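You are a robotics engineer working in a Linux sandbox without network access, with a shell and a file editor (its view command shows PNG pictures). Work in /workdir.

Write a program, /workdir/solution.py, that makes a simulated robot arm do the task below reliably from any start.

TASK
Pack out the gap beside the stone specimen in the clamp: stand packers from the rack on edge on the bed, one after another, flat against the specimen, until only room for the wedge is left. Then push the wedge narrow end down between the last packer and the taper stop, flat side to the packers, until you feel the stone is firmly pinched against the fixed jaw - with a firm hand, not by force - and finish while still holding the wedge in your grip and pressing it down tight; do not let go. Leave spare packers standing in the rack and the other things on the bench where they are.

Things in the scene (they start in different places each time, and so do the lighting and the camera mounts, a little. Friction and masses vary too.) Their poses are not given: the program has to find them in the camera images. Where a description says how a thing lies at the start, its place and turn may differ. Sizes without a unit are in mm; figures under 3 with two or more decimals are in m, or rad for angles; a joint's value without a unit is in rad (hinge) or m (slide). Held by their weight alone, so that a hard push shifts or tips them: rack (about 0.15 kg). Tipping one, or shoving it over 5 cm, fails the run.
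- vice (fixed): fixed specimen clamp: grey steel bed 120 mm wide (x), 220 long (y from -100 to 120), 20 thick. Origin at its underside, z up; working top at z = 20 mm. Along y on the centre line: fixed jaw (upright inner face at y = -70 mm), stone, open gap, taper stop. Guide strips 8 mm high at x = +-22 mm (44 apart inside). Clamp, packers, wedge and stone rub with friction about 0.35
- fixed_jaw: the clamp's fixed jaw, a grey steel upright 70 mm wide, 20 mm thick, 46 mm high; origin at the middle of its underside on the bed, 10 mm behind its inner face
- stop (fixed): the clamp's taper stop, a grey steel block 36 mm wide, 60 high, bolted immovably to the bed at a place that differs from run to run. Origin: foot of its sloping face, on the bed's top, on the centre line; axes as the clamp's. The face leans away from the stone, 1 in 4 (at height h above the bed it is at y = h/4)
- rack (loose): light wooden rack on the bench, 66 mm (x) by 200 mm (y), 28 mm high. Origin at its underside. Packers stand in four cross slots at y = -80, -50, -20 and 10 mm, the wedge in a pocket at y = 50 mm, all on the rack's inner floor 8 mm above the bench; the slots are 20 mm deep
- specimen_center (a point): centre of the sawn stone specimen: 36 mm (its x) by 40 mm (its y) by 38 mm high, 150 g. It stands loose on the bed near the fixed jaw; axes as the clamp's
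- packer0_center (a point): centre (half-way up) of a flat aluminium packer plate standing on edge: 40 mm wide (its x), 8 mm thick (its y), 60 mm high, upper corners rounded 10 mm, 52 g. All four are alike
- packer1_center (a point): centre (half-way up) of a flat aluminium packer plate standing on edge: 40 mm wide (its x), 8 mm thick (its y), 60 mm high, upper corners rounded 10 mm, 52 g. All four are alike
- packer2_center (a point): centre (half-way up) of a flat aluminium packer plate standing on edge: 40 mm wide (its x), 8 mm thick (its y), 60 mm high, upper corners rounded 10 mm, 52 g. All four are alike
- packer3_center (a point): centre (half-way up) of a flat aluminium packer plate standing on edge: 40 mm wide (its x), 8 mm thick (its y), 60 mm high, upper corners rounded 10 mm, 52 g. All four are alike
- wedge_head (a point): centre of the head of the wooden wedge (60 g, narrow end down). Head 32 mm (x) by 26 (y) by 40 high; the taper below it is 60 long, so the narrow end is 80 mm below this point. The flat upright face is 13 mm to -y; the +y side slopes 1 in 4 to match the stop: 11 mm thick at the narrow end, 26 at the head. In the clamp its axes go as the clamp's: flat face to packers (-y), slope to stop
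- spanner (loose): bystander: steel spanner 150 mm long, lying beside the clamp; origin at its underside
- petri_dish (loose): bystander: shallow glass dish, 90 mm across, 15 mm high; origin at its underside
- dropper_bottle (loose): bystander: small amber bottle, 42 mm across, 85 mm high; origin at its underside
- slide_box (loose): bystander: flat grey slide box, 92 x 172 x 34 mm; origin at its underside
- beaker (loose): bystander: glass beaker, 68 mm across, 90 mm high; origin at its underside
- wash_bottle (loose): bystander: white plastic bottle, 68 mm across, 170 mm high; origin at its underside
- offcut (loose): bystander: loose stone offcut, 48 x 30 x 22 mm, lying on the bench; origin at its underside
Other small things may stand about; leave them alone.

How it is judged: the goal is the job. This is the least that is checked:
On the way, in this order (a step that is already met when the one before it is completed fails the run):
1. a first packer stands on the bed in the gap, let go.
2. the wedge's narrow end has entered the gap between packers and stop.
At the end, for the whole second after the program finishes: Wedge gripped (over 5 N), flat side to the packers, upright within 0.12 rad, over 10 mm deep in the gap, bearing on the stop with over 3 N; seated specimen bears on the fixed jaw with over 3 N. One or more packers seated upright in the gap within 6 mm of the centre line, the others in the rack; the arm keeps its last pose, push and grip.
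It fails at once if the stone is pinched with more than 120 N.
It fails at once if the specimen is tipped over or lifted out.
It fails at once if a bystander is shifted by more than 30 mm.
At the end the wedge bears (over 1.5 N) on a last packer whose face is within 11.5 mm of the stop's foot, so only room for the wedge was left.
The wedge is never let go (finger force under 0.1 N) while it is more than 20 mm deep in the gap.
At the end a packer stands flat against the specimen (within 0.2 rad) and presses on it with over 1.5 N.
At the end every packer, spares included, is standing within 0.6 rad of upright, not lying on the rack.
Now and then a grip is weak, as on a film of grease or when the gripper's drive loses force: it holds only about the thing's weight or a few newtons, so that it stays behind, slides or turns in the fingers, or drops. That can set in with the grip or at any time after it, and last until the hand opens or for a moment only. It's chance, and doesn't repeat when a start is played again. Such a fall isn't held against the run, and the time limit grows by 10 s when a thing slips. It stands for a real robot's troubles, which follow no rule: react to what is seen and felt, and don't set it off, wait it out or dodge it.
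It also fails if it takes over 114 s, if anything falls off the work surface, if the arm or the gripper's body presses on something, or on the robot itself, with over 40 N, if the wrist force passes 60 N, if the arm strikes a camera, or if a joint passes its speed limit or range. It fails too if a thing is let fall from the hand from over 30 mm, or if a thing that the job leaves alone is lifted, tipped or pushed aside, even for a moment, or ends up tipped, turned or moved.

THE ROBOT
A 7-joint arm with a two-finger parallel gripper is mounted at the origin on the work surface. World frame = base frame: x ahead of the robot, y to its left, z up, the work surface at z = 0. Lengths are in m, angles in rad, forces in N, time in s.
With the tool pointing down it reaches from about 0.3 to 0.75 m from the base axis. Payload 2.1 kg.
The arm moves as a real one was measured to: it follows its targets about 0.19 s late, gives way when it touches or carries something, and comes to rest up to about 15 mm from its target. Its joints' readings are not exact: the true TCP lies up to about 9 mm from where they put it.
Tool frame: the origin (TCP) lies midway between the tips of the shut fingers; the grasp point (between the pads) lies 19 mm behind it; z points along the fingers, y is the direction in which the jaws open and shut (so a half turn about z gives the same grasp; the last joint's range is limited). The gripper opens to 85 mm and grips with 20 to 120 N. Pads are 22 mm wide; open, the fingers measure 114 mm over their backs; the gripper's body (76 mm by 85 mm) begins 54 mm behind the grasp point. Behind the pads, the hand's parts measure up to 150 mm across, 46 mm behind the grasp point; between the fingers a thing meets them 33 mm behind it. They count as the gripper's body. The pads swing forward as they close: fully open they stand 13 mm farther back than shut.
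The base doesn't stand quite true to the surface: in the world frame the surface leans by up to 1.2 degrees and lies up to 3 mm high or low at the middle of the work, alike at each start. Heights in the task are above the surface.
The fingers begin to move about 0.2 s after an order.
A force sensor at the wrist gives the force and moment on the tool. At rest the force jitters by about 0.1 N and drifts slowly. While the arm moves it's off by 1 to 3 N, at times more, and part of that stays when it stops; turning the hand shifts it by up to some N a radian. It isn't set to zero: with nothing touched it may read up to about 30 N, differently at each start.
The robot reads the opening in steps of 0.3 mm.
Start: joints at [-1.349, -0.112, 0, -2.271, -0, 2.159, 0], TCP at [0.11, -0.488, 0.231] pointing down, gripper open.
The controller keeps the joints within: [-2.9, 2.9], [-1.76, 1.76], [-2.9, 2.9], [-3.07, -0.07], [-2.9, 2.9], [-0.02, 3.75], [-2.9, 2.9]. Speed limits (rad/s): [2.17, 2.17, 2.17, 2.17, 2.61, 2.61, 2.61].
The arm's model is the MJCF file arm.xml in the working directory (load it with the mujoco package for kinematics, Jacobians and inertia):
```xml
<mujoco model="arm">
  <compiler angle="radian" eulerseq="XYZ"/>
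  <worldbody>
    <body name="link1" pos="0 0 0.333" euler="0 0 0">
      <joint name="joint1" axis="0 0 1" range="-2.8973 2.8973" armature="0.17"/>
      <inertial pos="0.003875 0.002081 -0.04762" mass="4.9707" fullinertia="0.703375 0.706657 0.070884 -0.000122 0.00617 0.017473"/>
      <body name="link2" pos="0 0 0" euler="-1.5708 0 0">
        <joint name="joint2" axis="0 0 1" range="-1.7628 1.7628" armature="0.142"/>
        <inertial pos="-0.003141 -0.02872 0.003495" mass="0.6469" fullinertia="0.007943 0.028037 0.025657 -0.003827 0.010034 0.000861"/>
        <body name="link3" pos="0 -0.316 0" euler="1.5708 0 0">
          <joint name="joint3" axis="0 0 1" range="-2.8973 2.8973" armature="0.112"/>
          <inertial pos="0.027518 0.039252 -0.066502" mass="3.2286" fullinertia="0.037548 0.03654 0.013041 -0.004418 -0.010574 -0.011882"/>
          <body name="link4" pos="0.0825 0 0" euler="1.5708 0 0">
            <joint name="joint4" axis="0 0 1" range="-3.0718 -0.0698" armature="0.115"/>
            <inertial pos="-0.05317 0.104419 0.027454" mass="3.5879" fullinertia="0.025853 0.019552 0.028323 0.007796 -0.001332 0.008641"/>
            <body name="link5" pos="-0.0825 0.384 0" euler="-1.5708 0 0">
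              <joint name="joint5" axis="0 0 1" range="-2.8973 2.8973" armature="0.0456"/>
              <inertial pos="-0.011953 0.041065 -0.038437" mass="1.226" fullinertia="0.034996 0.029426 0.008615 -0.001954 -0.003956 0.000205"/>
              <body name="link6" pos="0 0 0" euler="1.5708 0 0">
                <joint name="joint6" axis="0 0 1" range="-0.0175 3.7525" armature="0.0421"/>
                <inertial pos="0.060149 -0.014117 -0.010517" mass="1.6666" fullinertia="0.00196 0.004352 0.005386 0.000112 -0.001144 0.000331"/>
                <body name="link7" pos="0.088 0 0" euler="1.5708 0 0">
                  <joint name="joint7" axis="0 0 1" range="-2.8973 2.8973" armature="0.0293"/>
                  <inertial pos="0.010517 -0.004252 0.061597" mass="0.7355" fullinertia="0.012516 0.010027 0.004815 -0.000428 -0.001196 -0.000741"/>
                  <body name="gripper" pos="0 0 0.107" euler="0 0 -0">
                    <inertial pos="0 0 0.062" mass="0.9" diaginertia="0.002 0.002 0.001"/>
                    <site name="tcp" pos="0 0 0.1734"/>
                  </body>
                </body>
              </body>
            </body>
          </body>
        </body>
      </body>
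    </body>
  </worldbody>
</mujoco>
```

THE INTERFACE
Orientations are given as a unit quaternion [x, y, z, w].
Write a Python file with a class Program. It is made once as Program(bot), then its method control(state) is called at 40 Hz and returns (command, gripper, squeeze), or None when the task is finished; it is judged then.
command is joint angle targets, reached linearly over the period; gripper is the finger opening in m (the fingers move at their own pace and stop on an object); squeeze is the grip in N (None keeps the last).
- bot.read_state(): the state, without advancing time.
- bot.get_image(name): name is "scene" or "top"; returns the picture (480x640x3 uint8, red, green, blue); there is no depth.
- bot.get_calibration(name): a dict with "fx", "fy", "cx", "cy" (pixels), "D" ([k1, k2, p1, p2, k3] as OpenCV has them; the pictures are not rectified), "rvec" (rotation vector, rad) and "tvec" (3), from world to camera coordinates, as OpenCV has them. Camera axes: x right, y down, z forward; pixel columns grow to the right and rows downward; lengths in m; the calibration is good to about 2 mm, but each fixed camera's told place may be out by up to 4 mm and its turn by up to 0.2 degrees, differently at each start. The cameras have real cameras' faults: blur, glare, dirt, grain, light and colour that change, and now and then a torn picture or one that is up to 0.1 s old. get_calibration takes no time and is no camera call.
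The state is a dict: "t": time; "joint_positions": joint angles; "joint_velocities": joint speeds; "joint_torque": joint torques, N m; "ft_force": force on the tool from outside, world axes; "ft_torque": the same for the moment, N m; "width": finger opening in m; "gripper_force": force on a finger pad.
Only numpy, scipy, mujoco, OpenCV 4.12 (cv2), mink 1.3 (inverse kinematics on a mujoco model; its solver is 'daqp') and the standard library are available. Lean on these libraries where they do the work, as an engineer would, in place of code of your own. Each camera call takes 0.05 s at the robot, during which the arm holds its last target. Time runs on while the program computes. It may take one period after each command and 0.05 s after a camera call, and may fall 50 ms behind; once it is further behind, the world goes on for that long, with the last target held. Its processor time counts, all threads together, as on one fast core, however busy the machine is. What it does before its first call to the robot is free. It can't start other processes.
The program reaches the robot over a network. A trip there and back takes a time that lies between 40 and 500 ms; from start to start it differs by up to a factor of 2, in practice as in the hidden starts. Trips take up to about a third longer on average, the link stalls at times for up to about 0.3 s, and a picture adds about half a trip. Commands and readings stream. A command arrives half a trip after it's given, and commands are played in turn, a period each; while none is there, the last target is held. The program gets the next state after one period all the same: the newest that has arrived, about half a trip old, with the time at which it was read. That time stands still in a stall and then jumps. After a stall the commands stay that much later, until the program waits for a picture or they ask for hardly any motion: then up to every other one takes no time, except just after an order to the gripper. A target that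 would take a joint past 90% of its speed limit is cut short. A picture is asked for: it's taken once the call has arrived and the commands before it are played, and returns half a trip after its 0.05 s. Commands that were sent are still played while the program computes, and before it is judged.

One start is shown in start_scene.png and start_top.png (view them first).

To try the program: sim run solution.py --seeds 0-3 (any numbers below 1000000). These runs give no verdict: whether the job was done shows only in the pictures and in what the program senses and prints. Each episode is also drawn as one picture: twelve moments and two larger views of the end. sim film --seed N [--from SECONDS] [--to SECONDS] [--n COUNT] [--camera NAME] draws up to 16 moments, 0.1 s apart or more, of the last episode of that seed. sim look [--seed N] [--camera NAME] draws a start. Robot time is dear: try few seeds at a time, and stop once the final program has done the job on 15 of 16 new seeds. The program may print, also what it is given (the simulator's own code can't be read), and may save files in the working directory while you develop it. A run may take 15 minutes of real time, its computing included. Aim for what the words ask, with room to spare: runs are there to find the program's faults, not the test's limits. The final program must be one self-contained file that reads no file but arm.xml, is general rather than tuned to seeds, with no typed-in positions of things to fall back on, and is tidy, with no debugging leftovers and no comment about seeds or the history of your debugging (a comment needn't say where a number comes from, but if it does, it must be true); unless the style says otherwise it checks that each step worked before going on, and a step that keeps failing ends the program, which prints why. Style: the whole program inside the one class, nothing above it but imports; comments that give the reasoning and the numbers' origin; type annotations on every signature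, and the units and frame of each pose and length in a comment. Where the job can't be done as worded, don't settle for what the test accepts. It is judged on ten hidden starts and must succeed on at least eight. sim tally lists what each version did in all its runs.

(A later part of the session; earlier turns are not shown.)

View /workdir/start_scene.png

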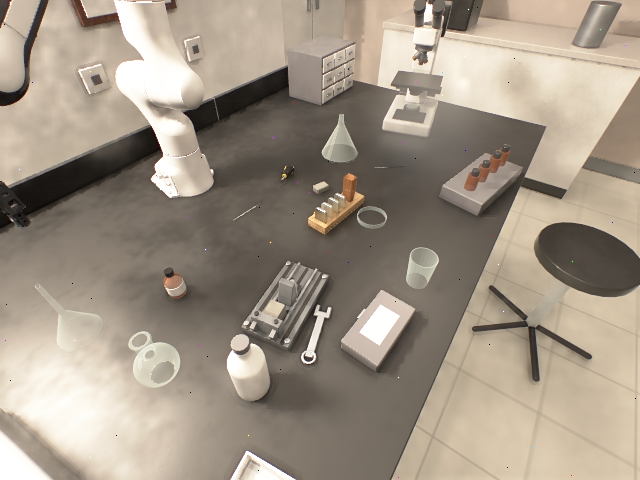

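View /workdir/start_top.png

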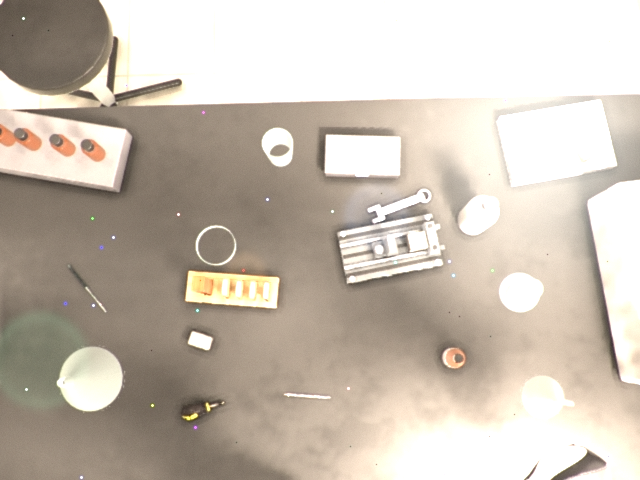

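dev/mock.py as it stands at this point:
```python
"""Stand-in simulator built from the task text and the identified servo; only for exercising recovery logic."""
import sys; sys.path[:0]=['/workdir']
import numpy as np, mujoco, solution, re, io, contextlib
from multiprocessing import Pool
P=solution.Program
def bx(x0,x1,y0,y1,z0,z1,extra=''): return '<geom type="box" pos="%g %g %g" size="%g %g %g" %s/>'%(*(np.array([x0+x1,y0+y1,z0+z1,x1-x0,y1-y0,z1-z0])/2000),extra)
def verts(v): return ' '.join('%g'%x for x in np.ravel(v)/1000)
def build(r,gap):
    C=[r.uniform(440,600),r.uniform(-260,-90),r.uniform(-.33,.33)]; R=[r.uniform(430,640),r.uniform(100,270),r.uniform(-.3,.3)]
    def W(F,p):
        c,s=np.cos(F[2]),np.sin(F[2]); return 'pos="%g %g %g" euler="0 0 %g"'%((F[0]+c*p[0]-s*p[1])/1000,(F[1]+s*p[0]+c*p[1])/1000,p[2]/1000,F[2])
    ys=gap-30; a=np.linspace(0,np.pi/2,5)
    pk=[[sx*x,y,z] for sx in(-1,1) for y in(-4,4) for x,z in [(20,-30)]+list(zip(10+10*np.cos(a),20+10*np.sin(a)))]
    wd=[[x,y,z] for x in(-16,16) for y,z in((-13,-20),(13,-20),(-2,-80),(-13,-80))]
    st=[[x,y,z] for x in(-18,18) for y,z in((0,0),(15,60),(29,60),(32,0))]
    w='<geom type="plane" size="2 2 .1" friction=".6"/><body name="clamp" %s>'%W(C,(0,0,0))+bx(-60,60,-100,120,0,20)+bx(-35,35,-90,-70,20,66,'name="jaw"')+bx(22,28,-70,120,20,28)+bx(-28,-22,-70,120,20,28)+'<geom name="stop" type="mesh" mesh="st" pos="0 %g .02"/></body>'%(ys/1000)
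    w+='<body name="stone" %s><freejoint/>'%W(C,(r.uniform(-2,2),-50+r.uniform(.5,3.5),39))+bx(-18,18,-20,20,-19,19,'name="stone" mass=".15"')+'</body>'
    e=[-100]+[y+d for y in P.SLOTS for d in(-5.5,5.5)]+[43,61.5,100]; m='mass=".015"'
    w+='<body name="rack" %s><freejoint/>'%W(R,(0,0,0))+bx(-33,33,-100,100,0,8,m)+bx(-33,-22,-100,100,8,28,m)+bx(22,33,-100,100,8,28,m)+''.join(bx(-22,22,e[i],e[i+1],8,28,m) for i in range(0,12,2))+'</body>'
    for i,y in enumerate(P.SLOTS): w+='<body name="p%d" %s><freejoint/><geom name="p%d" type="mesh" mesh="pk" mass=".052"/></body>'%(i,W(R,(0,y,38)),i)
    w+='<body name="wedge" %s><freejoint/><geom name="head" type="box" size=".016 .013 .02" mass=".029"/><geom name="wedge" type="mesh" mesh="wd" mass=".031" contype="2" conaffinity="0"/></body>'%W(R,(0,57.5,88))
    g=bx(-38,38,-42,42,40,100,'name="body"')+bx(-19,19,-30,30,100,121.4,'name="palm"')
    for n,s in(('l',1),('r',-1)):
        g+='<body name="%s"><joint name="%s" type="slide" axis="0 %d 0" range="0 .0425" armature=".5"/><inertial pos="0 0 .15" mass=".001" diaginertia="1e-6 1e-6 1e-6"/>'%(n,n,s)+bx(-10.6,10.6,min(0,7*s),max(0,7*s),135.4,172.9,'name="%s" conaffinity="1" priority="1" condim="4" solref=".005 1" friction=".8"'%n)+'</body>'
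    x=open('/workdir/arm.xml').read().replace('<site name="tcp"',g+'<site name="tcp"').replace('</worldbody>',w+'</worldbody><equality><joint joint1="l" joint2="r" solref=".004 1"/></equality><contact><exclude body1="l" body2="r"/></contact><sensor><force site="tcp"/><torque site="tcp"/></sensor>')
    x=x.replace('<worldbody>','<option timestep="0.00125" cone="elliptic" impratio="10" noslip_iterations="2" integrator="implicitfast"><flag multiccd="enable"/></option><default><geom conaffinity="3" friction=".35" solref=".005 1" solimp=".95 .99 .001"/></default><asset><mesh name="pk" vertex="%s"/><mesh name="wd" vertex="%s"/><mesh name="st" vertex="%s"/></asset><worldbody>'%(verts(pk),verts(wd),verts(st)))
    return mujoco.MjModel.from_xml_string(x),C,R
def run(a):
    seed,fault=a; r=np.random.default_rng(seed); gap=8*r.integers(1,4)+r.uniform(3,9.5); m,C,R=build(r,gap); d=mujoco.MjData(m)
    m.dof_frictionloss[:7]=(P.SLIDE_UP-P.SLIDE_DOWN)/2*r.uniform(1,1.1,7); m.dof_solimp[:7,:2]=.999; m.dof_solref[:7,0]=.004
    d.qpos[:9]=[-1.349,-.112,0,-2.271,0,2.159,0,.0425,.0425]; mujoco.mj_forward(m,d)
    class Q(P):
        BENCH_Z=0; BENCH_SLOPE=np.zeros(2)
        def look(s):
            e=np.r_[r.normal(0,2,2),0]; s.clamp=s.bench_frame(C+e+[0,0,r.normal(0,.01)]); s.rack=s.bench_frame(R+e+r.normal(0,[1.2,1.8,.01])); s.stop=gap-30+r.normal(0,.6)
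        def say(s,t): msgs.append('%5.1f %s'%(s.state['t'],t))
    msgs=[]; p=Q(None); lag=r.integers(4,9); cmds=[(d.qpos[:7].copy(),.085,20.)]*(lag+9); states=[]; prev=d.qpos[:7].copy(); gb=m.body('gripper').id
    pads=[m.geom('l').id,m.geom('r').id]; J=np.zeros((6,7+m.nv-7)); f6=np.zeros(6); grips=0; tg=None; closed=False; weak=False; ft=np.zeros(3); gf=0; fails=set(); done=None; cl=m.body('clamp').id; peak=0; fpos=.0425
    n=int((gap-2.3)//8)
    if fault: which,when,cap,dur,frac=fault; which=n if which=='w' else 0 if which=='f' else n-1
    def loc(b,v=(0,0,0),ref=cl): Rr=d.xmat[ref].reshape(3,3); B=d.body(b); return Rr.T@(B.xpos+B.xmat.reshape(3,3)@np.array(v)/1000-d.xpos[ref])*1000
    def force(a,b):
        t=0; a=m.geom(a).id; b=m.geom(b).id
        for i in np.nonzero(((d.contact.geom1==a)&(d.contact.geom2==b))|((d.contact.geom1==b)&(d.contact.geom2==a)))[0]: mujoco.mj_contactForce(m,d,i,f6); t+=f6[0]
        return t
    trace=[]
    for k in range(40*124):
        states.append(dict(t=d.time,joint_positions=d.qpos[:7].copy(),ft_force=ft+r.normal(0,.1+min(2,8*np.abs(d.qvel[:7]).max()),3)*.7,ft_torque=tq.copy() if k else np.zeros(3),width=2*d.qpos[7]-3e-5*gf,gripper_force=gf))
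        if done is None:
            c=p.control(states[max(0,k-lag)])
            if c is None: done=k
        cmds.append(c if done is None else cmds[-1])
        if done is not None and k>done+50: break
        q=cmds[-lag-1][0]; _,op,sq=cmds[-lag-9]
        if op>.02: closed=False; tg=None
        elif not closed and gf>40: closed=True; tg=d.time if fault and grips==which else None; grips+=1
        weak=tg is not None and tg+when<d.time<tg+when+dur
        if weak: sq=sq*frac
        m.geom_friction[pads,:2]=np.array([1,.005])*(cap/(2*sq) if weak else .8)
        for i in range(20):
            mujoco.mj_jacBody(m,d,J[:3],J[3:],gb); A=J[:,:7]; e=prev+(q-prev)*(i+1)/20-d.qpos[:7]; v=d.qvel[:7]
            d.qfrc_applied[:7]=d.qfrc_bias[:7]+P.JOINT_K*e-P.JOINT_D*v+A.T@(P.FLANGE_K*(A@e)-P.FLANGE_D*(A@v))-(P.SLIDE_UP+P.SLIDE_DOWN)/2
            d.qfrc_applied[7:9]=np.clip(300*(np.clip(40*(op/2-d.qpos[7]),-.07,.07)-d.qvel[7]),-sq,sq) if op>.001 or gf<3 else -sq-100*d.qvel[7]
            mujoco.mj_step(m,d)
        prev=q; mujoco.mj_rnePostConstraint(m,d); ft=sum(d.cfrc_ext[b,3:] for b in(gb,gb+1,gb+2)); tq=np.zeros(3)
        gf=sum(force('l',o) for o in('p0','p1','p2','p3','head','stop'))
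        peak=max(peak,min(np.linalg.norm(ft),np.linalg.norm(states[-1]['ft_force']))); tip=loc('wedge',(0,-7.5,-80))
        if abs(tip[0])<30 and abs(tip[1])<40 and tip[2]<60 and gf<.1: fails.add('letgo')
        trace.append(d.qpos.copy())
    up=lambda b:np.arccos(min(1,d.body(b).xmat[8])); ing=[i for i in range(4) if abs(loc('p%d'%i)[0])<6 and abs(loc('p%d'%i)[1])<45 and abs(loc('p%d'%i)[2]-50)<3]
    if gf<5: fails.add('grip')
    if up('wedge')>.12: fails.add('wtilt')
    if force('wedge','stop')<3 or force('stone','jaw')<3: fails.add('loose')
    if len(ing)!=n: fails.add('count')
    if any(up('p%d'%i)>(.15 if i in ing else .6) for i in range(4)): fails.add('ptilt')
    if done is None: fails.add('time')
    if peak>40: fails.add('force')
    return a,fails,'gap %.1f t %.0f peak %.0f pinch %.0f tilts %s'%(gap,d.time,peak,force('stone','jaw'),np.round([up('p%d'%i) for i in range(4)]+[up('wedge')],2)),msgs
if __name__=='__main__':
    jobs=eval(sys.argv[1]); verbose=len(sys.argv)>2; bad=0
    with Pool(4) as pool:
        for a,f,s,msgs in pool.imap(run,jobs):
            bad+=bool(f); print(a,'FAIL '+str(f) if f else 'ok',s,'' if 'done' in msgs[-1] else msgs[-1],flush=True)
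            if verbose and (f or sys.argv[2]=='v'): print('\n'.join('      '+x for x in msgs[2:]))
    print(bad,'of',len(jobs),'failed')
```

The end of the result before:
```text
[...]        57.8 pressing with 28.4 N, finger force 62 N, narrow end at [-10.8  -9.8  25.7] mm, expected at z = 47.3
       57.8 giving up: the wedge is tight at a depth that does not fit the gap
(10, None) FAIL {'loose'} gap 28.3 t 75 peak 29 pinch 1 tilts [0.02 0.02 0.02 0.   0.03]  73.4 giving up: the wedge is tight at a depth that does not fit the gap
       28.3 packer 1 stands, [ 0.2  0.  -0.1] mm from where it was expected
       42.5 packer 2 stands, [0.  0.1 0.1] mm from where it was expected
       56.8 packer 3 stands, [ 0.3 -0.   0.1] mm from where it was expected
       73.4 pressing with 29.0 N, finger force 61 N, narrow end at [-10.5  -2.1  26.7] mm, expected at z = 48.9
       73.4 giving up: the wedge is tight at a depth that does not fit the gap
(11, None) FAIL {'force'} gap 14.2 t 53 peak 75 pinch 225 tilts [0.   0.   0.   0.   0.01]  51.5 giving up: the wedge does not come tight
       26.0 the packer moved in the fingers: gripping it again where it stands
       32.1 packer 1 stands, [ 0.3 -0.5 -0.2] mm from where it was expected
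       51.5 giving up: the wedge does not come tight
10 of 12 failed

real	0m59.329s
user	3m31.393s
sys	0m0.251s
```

```bash
cd /workdir; python - <<'E'
s=open('dev/mock.py').read()
s=s.replace('''def verts(v)''','''def sl(hx,y0,z0,L,t,side,extra):
    a=np.arctan(.25); u=np.array([np.sin(a),np.cos(a)]); n=np.array([np.cos(a),-np.sin(a)])*side; c=np.array([y0,z0])+u*L/2+n*t/2
    return '<geom type="box" pos="0 %g %g" euler="%g 0 0" size="%g %g %g" %s/>'%(c[0]/1000,c[1]/1000,-a,hx/1000,t/2000,L/2000,extra)
def verts(v)''')
s=s.replace("""'<geom name="stop" type="mesh" mesh="st" pos="0 %g .02"/></body>'%(ys/1000)""","""sl(18,ys,20,61.85,12,1,'name="stop"')+bx(-18,18,ys+15.5,ys+29,20,80)+'</body>'""")
s=s.replace("""<geom name="p%d" type="mesh" mesh="pk" mass=".052"/></body>'%(i,W(R,(0,y,38)),i)""","""'%(i,W(R,(0,y,38)))+bx(-20,20,-4,4,-30,21,'mass=".046"')+bx(-16,16,-4,4,21,30,'mass=".006"')+'</body>'""")
s=s.replace("""<geom name="wedge" type="mesh" mesh="wd" mass=".031" contype="2" conaffinity="0"/></body>'%W(R,(0,57.5,88))""","""'%W(R,(0,57.5,88))+bx(-16,16,-13,-2.5,-80,-20,'mass=".018" contype="2" conaffinity="0"')+sl(16,-2,-80,61.85,9,-1,'mass=".013" contype="2" conaffinity="0"')+'</body>'""")
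s=s.replace('<flag multiccd="enable"/>','')
s=s.replace("""t=0; a=m.geom(a).id; b=m.geom(b).id
        for i in np.nonzero(((d.contact.geom1==a)&(d.contact.geom2==b))|((d.contact.geom1==b)&(d.contact.geom2==a)))[0]""","""t=0; a=m.body(a).id; b=m.body(b).id; b1=m.geom_bodyid[d.contact.geom1]; b2=m.geom_bodyid[d.contact.geom2]
        for i in np.nonzero(((b1==a)&(b2==b)|(b1==b)&(b2==a))&(np.abs(d.contact.frame[:,2])<.7))[0]""").replace("'head','stop'","'wedge','clamp'").replace("force('wedge','stop')","force('wedge','clamp')").replace("force('stone','jaw')","force('stone','clamp')")
open('dev/mock.py','w').write(s)
E
export OMP_NUM_THREADS=1 OPENBLAS_NUM_THREADS=1; time python dev/mock.py "[(s,None) for s in range(12)]" f
```

```text
(0, None) ok gap 28.8 t 75 peak 21 pinch 16 tilts [0.   0.   0.   0.   0.04] 
(1, None) ok gap 25.2 t 59 peak 26 pinch 22 tilts [0.01 0.   0.   0.   0.02] 
(2, None) ok gap 28.9 t 67 peak 20 pinch 14 tilts [0.   0.   0.   0.   0.05] 
(3, None) ok gap 28.5 t 66 peak 20 pinch 23 tilts [0.01 0.01 0.01 0.   0.01]  65.0 giving up: the wedge does not come tight
(4, None) ok gap 30.3 t 80 peak 21 pinch 21 tilts [0.01 0.01 0.   0.   0.  ]  79.0 giving up: the wedge does not come tight
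(5, None) ok gap 32.3 t 79 peak 24 pinch 16 tilts [0.   0.   0.   0.   0.01] 
(6, None) ok gap 21.2 t 56 peak 21 pinch 13 tilts [0.   0.   0.   0.   0.04] 
(7, None) ok gap 32.8 t 75 peak 24 pinch 21 tilts [0.   0.   0.01 0.   0.02] 
(8, None) ok gap 33.4 t 69 peak 25 pinch 14 tilts [0.   0.01 0.01 0.   0.02] 
(9, None) ok gap 20.9 t 65 peak 22 pinch 21 tilts [0.01 0.01 0.   0.   0.  ]  63.4 giving up: the wedge does not come tight
(10, None) ok gap 28.3 t 80 peak 22 pinch 25 tilts [0.02 0.02 0.01 0.   0.01]  78.2 giving up: the wedge does not come tight
(11, None) ok gap 14.2 t 45 peak 25 pinch 23 tilts [0.01 0.   0.   0.   0.  ]  43.4 giving up: the wedge does not come tight
0 of 12 failed

real	0m55.877s
user	3m21.827s
sys	0m0.231s
```

```bash
cd /workdir; export OMP_NUM_THREADS=1 OPENBLAS_NUM_THREADS=1; time python dev/mock.py "[(100+i,f) for i,f in enumerate((w,t,c,d,fr) for w in 'flw' for t in (1.3,3,4.5,5.5,6.5,7.5) for c,d,fr in ((.75,99,1),(.75,99,.3),(2.5,99,1),(.4,.12,.3)))]" f > /tmp/o.txt; grep -c ok /tmp/o.txt; grep -v 'stands, ' /tmp/o.txt | cut -c1-190
```

```text
53
(100, ('f', 1.3, 0.75, 99, 1)) FAIL {'loose', 'count', 'ptilt'} gap 30.9 t 50 peak 9 pinch 0 tilts [0.46 0.   0.   0.   0.06]  48.9 giving up: the packer does not stand flat
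       30.0 the packer moved in the fingers: gripping it again where it stands
       39.0 the packer moved in the fingers: gripping it again where it stands
       46.8 the packer moved in the fingers: gripping it again where it stands
       48.9 giving up: the packer does not stand flat
(101, ('f', 1.3, 0.75, 99, 0.3)) ok gap 13.3 t 68 peak 22 pinch 28 tilts [0.01 0.   0.   0.   0.01] 
(102, ('f', 1.3, 2.5, 99, 1)) FAIL {'loose', 'count', 'ptilt'} gap 22.8 t 45 peak 9 pinch 0 tilts [0.33 0.   0.   0.   0.06]  44.0 giving up: the packer does not stand flat
       26.3 the packer moved in the fingers: gripping it again where it stands
       33.3 the packer moved in the fingers: gripping it again where it stands
       40.7 the packer moved in the fingers: gripping it again where it stands
       44.0 giving up: the packer does not stand flat
(103, ('f', 1.3, 0.4, 0.12, 0.3)) ok gap 20.5 t 59 peak 21 pinch 15 tilts [0.   0.   0.   0.   0.04] 
(104, ('f', 3, 0.75, 99, 1)) FAIL {'loose', 'count', 'ptilt'} gap 31.5 t 50 peak 25 pinch 0 tilts [0.43 0.   0.   0.   0.06]  48.7 giving up: the packer does not stand flat
       29.3 the packer moved in the fingers: gripping it again where it stands
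       38.3 the packer moved in the fingers: gripping it again where it stands
       46.7 the packer moved in the fingers: gripping it again where it stands
       48.7 giving up: the packer does not stand flat
(105, ('f', 3, 0.75, 99, 0.3)) ok gap 17.4 t 56 peak 25 pinch 20 tilts [0.   0.   0.   0.   0.01] 
(106, ('f', 3, 2.5, 99, 1)) FAIL {'loose', 'count', 'ptilt'} gap 19.3 t 49 peak 13 pinch 0 tilts [0.29 0.   0.   0.   0.06]  47.9 giving up: the packer does not stand flat
       29.0 the packer moved in the fingers: gripping it again where it stands
       37.6 the packer moved in the fingers: gripping it again where it stands
       45.8 the packer moved in the fingers: gripping it again where it stands
       47.9 giving up: the packer does not stand flat
(107, ('f', 3, 0.4, 0.12, 0.3)) ok gap 14.1 t 58 peak 22 pinch 24 tilts [0.01 0.   0.   0.   0.  ]  57.0 giving up: the wedge does not come tight
(108, ('f', 4.5, 0.75, 99, 1)) FAIL {'grip', 'loose', 'count', 'ptilt'} gap 15.1 t 32 peak 13 pinch 34 tilts [1.57 0.   0.   0.   0.06]  31.0 giving up: the fingers do not open
       31.0 giving up: the fingers do not open
(109, ('f', 4.5, 0.75, 99, 0.3)) FAIL {'loose', 'count'} gap 24.5 t 44 peak 6 pinch 0 tilts [0.   0.   0.   0.   0.06]  42.3 giving up: the packer does not stand flat
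       25.7 the packer moved in the fingers: gripping it again where it stands
       33.6 the packer moved in the fingers: gripping it again where it stands
       40.9 the packer moved in the fingers: gripping it again where it stands
       42.3 giving up: the packer does not stand flat
(110, ('f', 4.5, 2.5, 99, 1)) FAIL {'loose', 'count', 'ptilt'} gap 22.3 t 47 peak 7 pinch 1 tilts [0.31 0.   0.   0.   0.06]  45.6 giving up: the packer does not stand flat
       28.2 the packer moved in the fingers: gripping it again where it stands
       36.2 the packer moved in the fingers: gripping it again where it stands
       44.1 the packer moved in the fingers: gripping it again where it stands
       45.6 giving up: the packer does not stand flat
(111, ('f', 4.5, 0.4, 0.12, 0.3)) ok gap 20.1 t 64 peak 21 pinch 25 tilts [0.02 0.01 0.   0.   0.01]  63.1 giving up: the wedge does not come tight
(112, ('f', 5.5, 0.75, 99, 1)) ok gap 16.5 t 54 peak 22 pinch 25 tilts [0.01 0.   0.   0.   0.  ] 
(113, ('f', 5.5, 0.75, 99, 0.3)) ok gap 12.0 t 58 peak 21 pinch 15 tilts [0.01 0.   0.   0.   0.03] 
(114, ('f', 5.5, 2.5, 99, 1)) ok gap 11.9 t 72 peak 23 pinch 28 tilts [0.01 0.   0.   0.   0.01]  70.5 giving up: the wedge does not come tight
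(115, ('f', 5.5, 0.4, 0.12, 0.3)) ok gap 22.9 t 74 peak 24 pinch 29 tilts [0.02 0.01 0.   0.   0.01]  72.1 giving up: the wedge does not come tight
(116, ('f', 6.5, 0.75, 99, 1)) ok gap 16.7 t 51 peak 23 pinch 14 tilts [0.   0.   0.   0.   0.01] 
(117, ('f', 6.5, 0.75, 99, 0.3)) ok gap 12.0 t 67 peak 21 pinch 18 tilts [0.   0.   0.   0.   0.03] 
(118, ('f', 6.5, 2.5, 99, 1)) ok gap 25.1 t 65 peak 24 pinch 21 tilts [0.01 0.   0.   0.   0.01]  63.8 giving up: the wedge does not come tight
(119, ('f', 6.5, 0.4, 0.12, 0.3)) FAIL {'loose'} gap 23.8 t 70 peak 8 pinch 0 tilts [0.   0.   0.   0.   0.06]  68.5 giving up: the packer does not stand flat
       30.1 the packer moved in the fingers: gripping it again where it stands
       52.0 the packer moved in the fingers: gripping it again where it stands
       59.5 the packer moved in the fingers: gripping it again where it stands
       66.9 the packer moved in the fingers: gripping it again where it stands
       68.5 giving up: the packer does not stand flat
(120, ('f', 7.5, 0.75, 99, 1)) ok gap 11.4 t 64 peak 21 pinch 16 tilts [0.   0.   0.   0.   0.04] 
(121, ('f', 7.5, 0.75, 99, 0.3)) ok gap 12.9 t 65 peak 22 pinch 25 tilts [0.01 0.   0.   0.   0.01]  63.6 giving up: the wedge does not come tight
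(122, ('f', 7.5, 2.5, 99, 1)) ok gap 28.1 t 79 peak 21 pinch 21 tilts [0.01 0.02 0.   0.   0.  ]  77.3 giving up: the wedge does not come tight
(123, ('f', 7.5, 0.4, 0.12, 0.3)) FAIL {'grip', 'loose', 'count'} gap 11.3 t 38 peak 19 pinch 0 tilts [0.02 0.   0.   0.   0.06]  36.5 giving up: the packer has fallen out of reach
       32.4 the packer moved in the fingers: gripping it again where it stands
       36.5 giving up: the packer has fallen out of reach
(124, ('l', 1.3, 0.75, 99, 1)) FAIL {'loose'} gap 32.1 t 76 peak 6 pinch 0 tilts [0.   0.   0.   0.   0.06]  74.3 giving up: the packer does not stand flat
       56.0 the packer moved in the fingers: gripping it again where it stands
       64.4 the packer moved in the fingers: gripping it again where it stands
       72.2 the packer moved in the fingers: gripping it again where it stands
       74.3 giving up: the packer does not stand flat
(125, ('l', 1.3, 0.75, 99, 0.3)) ok gap 22.2 t 72 peak 23 pinch 25 tilts [0.01 0.01 0.   0.   0.01]  70.4 giving up: the wedge does not come tight
(126, ('l', 1.3, 2.5, 99, 1)) FAIL {'loose', 'ptilt'} gap 17.1 t 48 peak 11 pinch 0 tilts [0.25 0.   0.   0.   0.06]  46.6 giving up: the packer does not stand flat
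       24.4 the packer moved in the fingers: gripping it again where it stands
       33.0 the packer moved in the fingers: gripping it again where it stands
       43.1 the packer moved in the fingers: gripping it again where it stands
       46.6 giving up: the packer does not stand flat
(127, ('l', 1.3, 0.4, 0.12, 0.3)) ok gap 20.4 t 64 peak 21 pinch 22 tilts [0.01 0.01 0.   0.   0.  ]  62.9 giving up: the wedge does not come tight
(128, ('l', 3, 0.75, 99, 1)) FAIL {'loose'} gap 30.1 t 75 peak 13 pinch 0 tilts [0.   0.   0.   0.   0.06]  73.5 giving up: the packer does not stand flat
       55.9 the packer moved in the fingers: gripping it again where it stands
       65.0 the packer moved in the fingers: gripping it again where it stands
       72.0 the packer moved in the fingers: gripping it again where it stands
       73.5 giving up: the packer does not stand flat
(129, ('l', 3, 0.75, 99, 0.3)) ok gap 20.5 t 66 peak 22 pinch 25 tilts [0.01 0.01 0.   0.   0.  ]  65.0 giving up: the wedge does not come tight
(130, ('l', 3, 2.5, 99, 1)) ok gap 27.5 t 69 peak 21 pinch 15 tilts [0.02 0.02 0.01 0.   0.04] 
(131, ('l', 3, 0.4, 0.12, 0.3)) ok gap 22.9 t 72 peak 21 pinch 23 tilts [0.01 0.01 0.   0.   0.01]  70.9 giving up: the wedge does not come tight
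(132, ('l', 4.5, 0.75, 99, 1)) FAIL {'loose'} gap 32.2 t 66 peak 7 pinch 0 tilts [0.   0.   0.   0.   0.06]  65.0 giving up: the packer does not stand flat
       48.4 the packer moved in the fingers: gripping it again where it stands
       56.0 the packer moved in the fingers: gripping it again where it stands
       63.1 the packer moved in the fingers: gripping it again where it stands
       65.0 giving up: the packer does not stand flat
(133, ('l', 4.5, 0.75, 99, 0.3)) ok gap 22.3 t 72 peak 22 pinch 22 tilts [0.01 0.   0.   0.   0.  ]  70.4 giving up: the wedge does not come tight
(134, ('l', 4.5, 2.5, 99, 1)) FAIL {'loose', 'count'} gap 30.3 t 75 peak 8 pinch 0 tilts [0.   0.   0.   0.   0.06]  73.6 giving up: the packer does not stand flat
       30.2 the packer moved in the fingers: gripping it again where it stands
       52.3 the packer moved in the fingers: gripping it again where it stands
       61.2 the packer moved in the fingers: gripping it again where it stands
       69.9 the packer moved in the fingers: gripping it again where it stands
       73.6 giving up: the packer does not stand flat
(135, ('l', 4.5, 0.4, 0.12, 0.3)) ok gap 20.8 t 71 peak 23 pinch 19 tilts [0.01 0.01 0.   0.   0.01] 
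(136, ('l', 5.5, 0.75, 99, 1)) ok gap 27.5 t 75 peak 21 pinch 22 tilts [0.01 0.01 0.01 0.   0.01] 
(137, ('l', 5.5, 0.75, 99, 0.3)) FAIL {'loose'} gap 20.8 t 62 peak 10 pinch 0 tilts [0.   0.   0.   0.   0.06]  60.8 giving up: the packer does not stand flat
       42.3 the packer moved in the fingers: gripping it again where it stands
       51.8 the packer moved in the fingers: gripping it again where it stands
       59.3 the packer moved in the fingers: gripping it again where it stands
       60.8 giving up: the packer does not stand flat
(138, ('l', 5.5, 2.5, 99, 1)) ok gap 24.1 t 61 peak 25 pinch 20 tilts [0.01 0.01 0.   0.   0.  ]  59.9 giving up: the wedge does not come tight
(139, ('l', 5.5, 0.4, 0.12, 0.3)) ok gap 22.8 t 67 peak 21 pinch 14 tilts [0.   0.   0.   0.   0.04] 
(140, ('l', 6.5, 0.75, 99, 1)) ok gap 23.0 t 70 peak 21 pinch 21 tilts [0.01 0.   0.   0.   0.  ]  68.9 giving up: the wedge does not come tight
(141, ('l', 6.5, 0.75, 99, 0.3)) ok gap 25.5 t 71 peak 25 pinch 20 tilts [0.01 0.   0.   0.   0.02] 
(142, ('l', 6.5, 2.5, 99, 1)) ok gap 11.7 t 39 peak 20 pinch 15 tilts [0.01 0.   0.   0.   0.03] 
(143, ('l', 6.5, 0.4, 0.12, 0.3)) ok gap 33.3 t 79 peak 24 pinch 20 tilts [0.02 0.02 0.   0.   0.02] 
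(144, ('l', 7.5, 0.75, 99, 1)) ok gap 11.4 t 57 peak 24 pinch 18 tilts [0.02 0.   0.   0.   0.01] 
(145, ('l', 7.5, 0.75, 99, 0.3)) FAIL {'loose'} gap 20.7 t 71 peak 9 pinch 0 tilts [0.   0.   0.   0.   0.06]  69.2 giving up: the packer does not stand flat
       30.0 the packer moved in the fingers: gripping it again where it stands
       51.6 the packer moved in the fingers: gripping it again where it stands
       59.3 the packer moved in the fingers: gripping it again where it stands
       67.1 the packer moved in the fingers: gripping it again where it stands
       69.2 giving up: the packer does not stand flat
(146, ('l', 7.5, 2.5, 99, 1)) ok gap 29.5 t 74 peak 21 pinch 15 tilts [0.   0.   0.   0.   0.04] 
(147, ('l', 7.5, 0.4, 0.12, 0.3)) ok gap 16.1 t 60 peak 25 pinch 19 tilts [0.01 0.   0.   0.   0.  ]  58.8 giving up: the wedge does not come tight
(148, ('w', 1.3, 0.75, 99, 1)) ok gap 14.6 t 46 peak 21 pinch 22 tilts [0. 0. 0. 0. 0.] 
(149, ('w', 1.3, 0.75, 99, 0.3)) ok gap 12.7 t 40 peak 21 pinch 21 tilts [0.01 0.   0.   0.   0.  ] 
(150, ('w', 1.3, 2.5, 99, 1)) ok gap 25.1 t 56 peak 20 pinch 17 tilts [0.01 0.   0.   0.   0.  ] 
(151, ('w', 1.3, 0.4, 0.12, 0.3)) ok gap 29.3 t 69 peak 22 pinch 24 tilts [0.01 0.01 0.01 0.   0.01]  67.9 giving up: the wedge does not come tight
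(152, ('w', 3, 0.75, 99, 1)) ok gap 28.7 t 69 peak 22 pinch 23 tilts [0.01 0.01 0.   0.   0.  ] 
(153, ('w', 3, 0.75, 99, 0.3)) ok gap 30.5 t 73 peak 23 pinch 19 tilts [0.01 0.   0.   0.   0.  ] 
(154, ('w', 3, 2.5, 99, 1)) FAIL {'loose'} gap 15.3 t 48 peak 8 pinch 0 tilts [0.   0.   0.   0.   0.06]  47.0 giving up: the packer does not stand flat
       28.2 the packer moved in the fingers: gripping it again where it stands
       37.0 the packer moved in the fingers: gripping it again where it stands
       45.0 the packer moved in the fingers: gripping it again where it stands
       47.0 giving up: the packer does not stand flat
(155, ('w', 3, 0.4, 0.12, 0.3)) ok gap 16.4 t 44 peak 23 pinch 28 tilts [0.01 0.   0.   0.   0.01]  42.8 giving up: the wedge does not come tight
(156, ('w', 4.5, 0.75, 99, 1)) ok gap 27.0 t 65 peak 20 pinch 21 tilts [0.01 0.01 0.01 0.   0.  ] 
(157, ('w', 4.5, 0.75, 99, 0.3)) ok gap 16.6 t 43 peak 20 pinch 21 tilts [0. 0. 0. 0. 0.] 
(158, ('w', 4.5, 2.5, 99, 1)) FAIL {'loose'} gap 24.1 t 73 peak 8 pinch 0 tilts [0.   0.   0.   0.   0.06]  71.8 giving up: the packer does not stand flat
       30.5 the packer moved in the fingers: gripping it again where it stands
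       53.7 the packer moved in the fingers: gripping it again where it stands
       61.7 the packer moved in the fingers: gripping it again where it stands
       69.7 the packer moved in the fingers: gripping it again where it stands
       71.8 giving up: the packer does not stand flat
(159, ('w', 4.5, 0.4, 0.12, 0.3)) ok gap 30.7 t 80 peak 23 pinch 21 tilts [0.01 0.01 0.01 0.   0.01]  78.9 giving up: the wedge does not come tight
(160, ('w', 5.5, 0.75, 99, 1)) ok gap 14.8 t 45 peak 20 pinch 21 tilts [0. 0. 0. 0. 0.] 
(161, ('w', 5.5, 0.75, 99, 0.3)) ok gap 31.7 t 72 peak 21 pinch 19 tilts [0.01 0.   0.   0.   0.  ] 
(162, ('w', 5.5, 2.5, 99, 1)) ok gap 20.5 t 52 peak 20 pinch 20 tilts [0.01 0.01 0.   0.   0.  ] 
(163, ('w', 5.5, 0.4, 0.12, 0.3)) ok gap 19.2 t 62 peak 22 pinch 17 tilts [0.04 0.02 0.   0.   0.01]  60.1 giving up: the wedge does not come tight
(164, ('w', 6.5, 0.75, 99, 1)) ok gap 21.3 t 52 peak 20 pinch 20 tilts [0.01 0.   0.   0.   0.  ] 
(165, ('w', 6.5, 0.75, 99, 0.3)) ok gap 22.8 t 54 peak 21 pinch 19 tilts [0.01 0.   0.   0.   0.  ] 
(166, ('w', 6.5, 2.5, 99, 1)) ok gap 28.1 t 72 peak 20 pinch 21 tilts [0.01 0.01 0.   0.   0.  ] 
(167, ('w', 6.5, 0.4, 0.12, 0.3)) ok gap 31.2 t 62 peak 19 pinch 12 tilts [0.   0.   0.   0.   0.12]  60.9 giving up: the wedge is tight at a depth that does not fit the gap
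(168, ('w', 7.5, 0.75, 99, 1)) ok gap 19.3 t 50 peak 23 pinch 24 tilts [0.01 0.01 0.   0.   0.01] 
(169, ('w', 7.5, 0.75, 99, 0.3)) ok gap 32.0 t 70 peak 20 pinch 5 tilts [0. 0. 0. 0. 0.] 
(170, ('w', 7.5, 2.5, 99, 1)) FAIL {'grip', 'ptilt', 'loose', 'count', 'wtilt'} gap 33.2 t 21 peak 33 pinch 0 tilts [1.53 1.82 1.87 1.57 1.57]  19.2 giving up: the hand ran into something
       18.5 no packer in the slot at -80 mm: it has been dropped and is lost
       19.2 giving up: the hand ran into something
(171, ('w', 7.5, 0.4, 0.12, 0.3)) ok gap 31.9 t 68 peak 23 pinch 24 tilts [0.01 0.01 0.01 0.   0.  ]  67.1 giving up: the wedge does not come tight
19 of 72 failed

real	3m59.505s
user	15m14.542s
sys	0m0.255s
```

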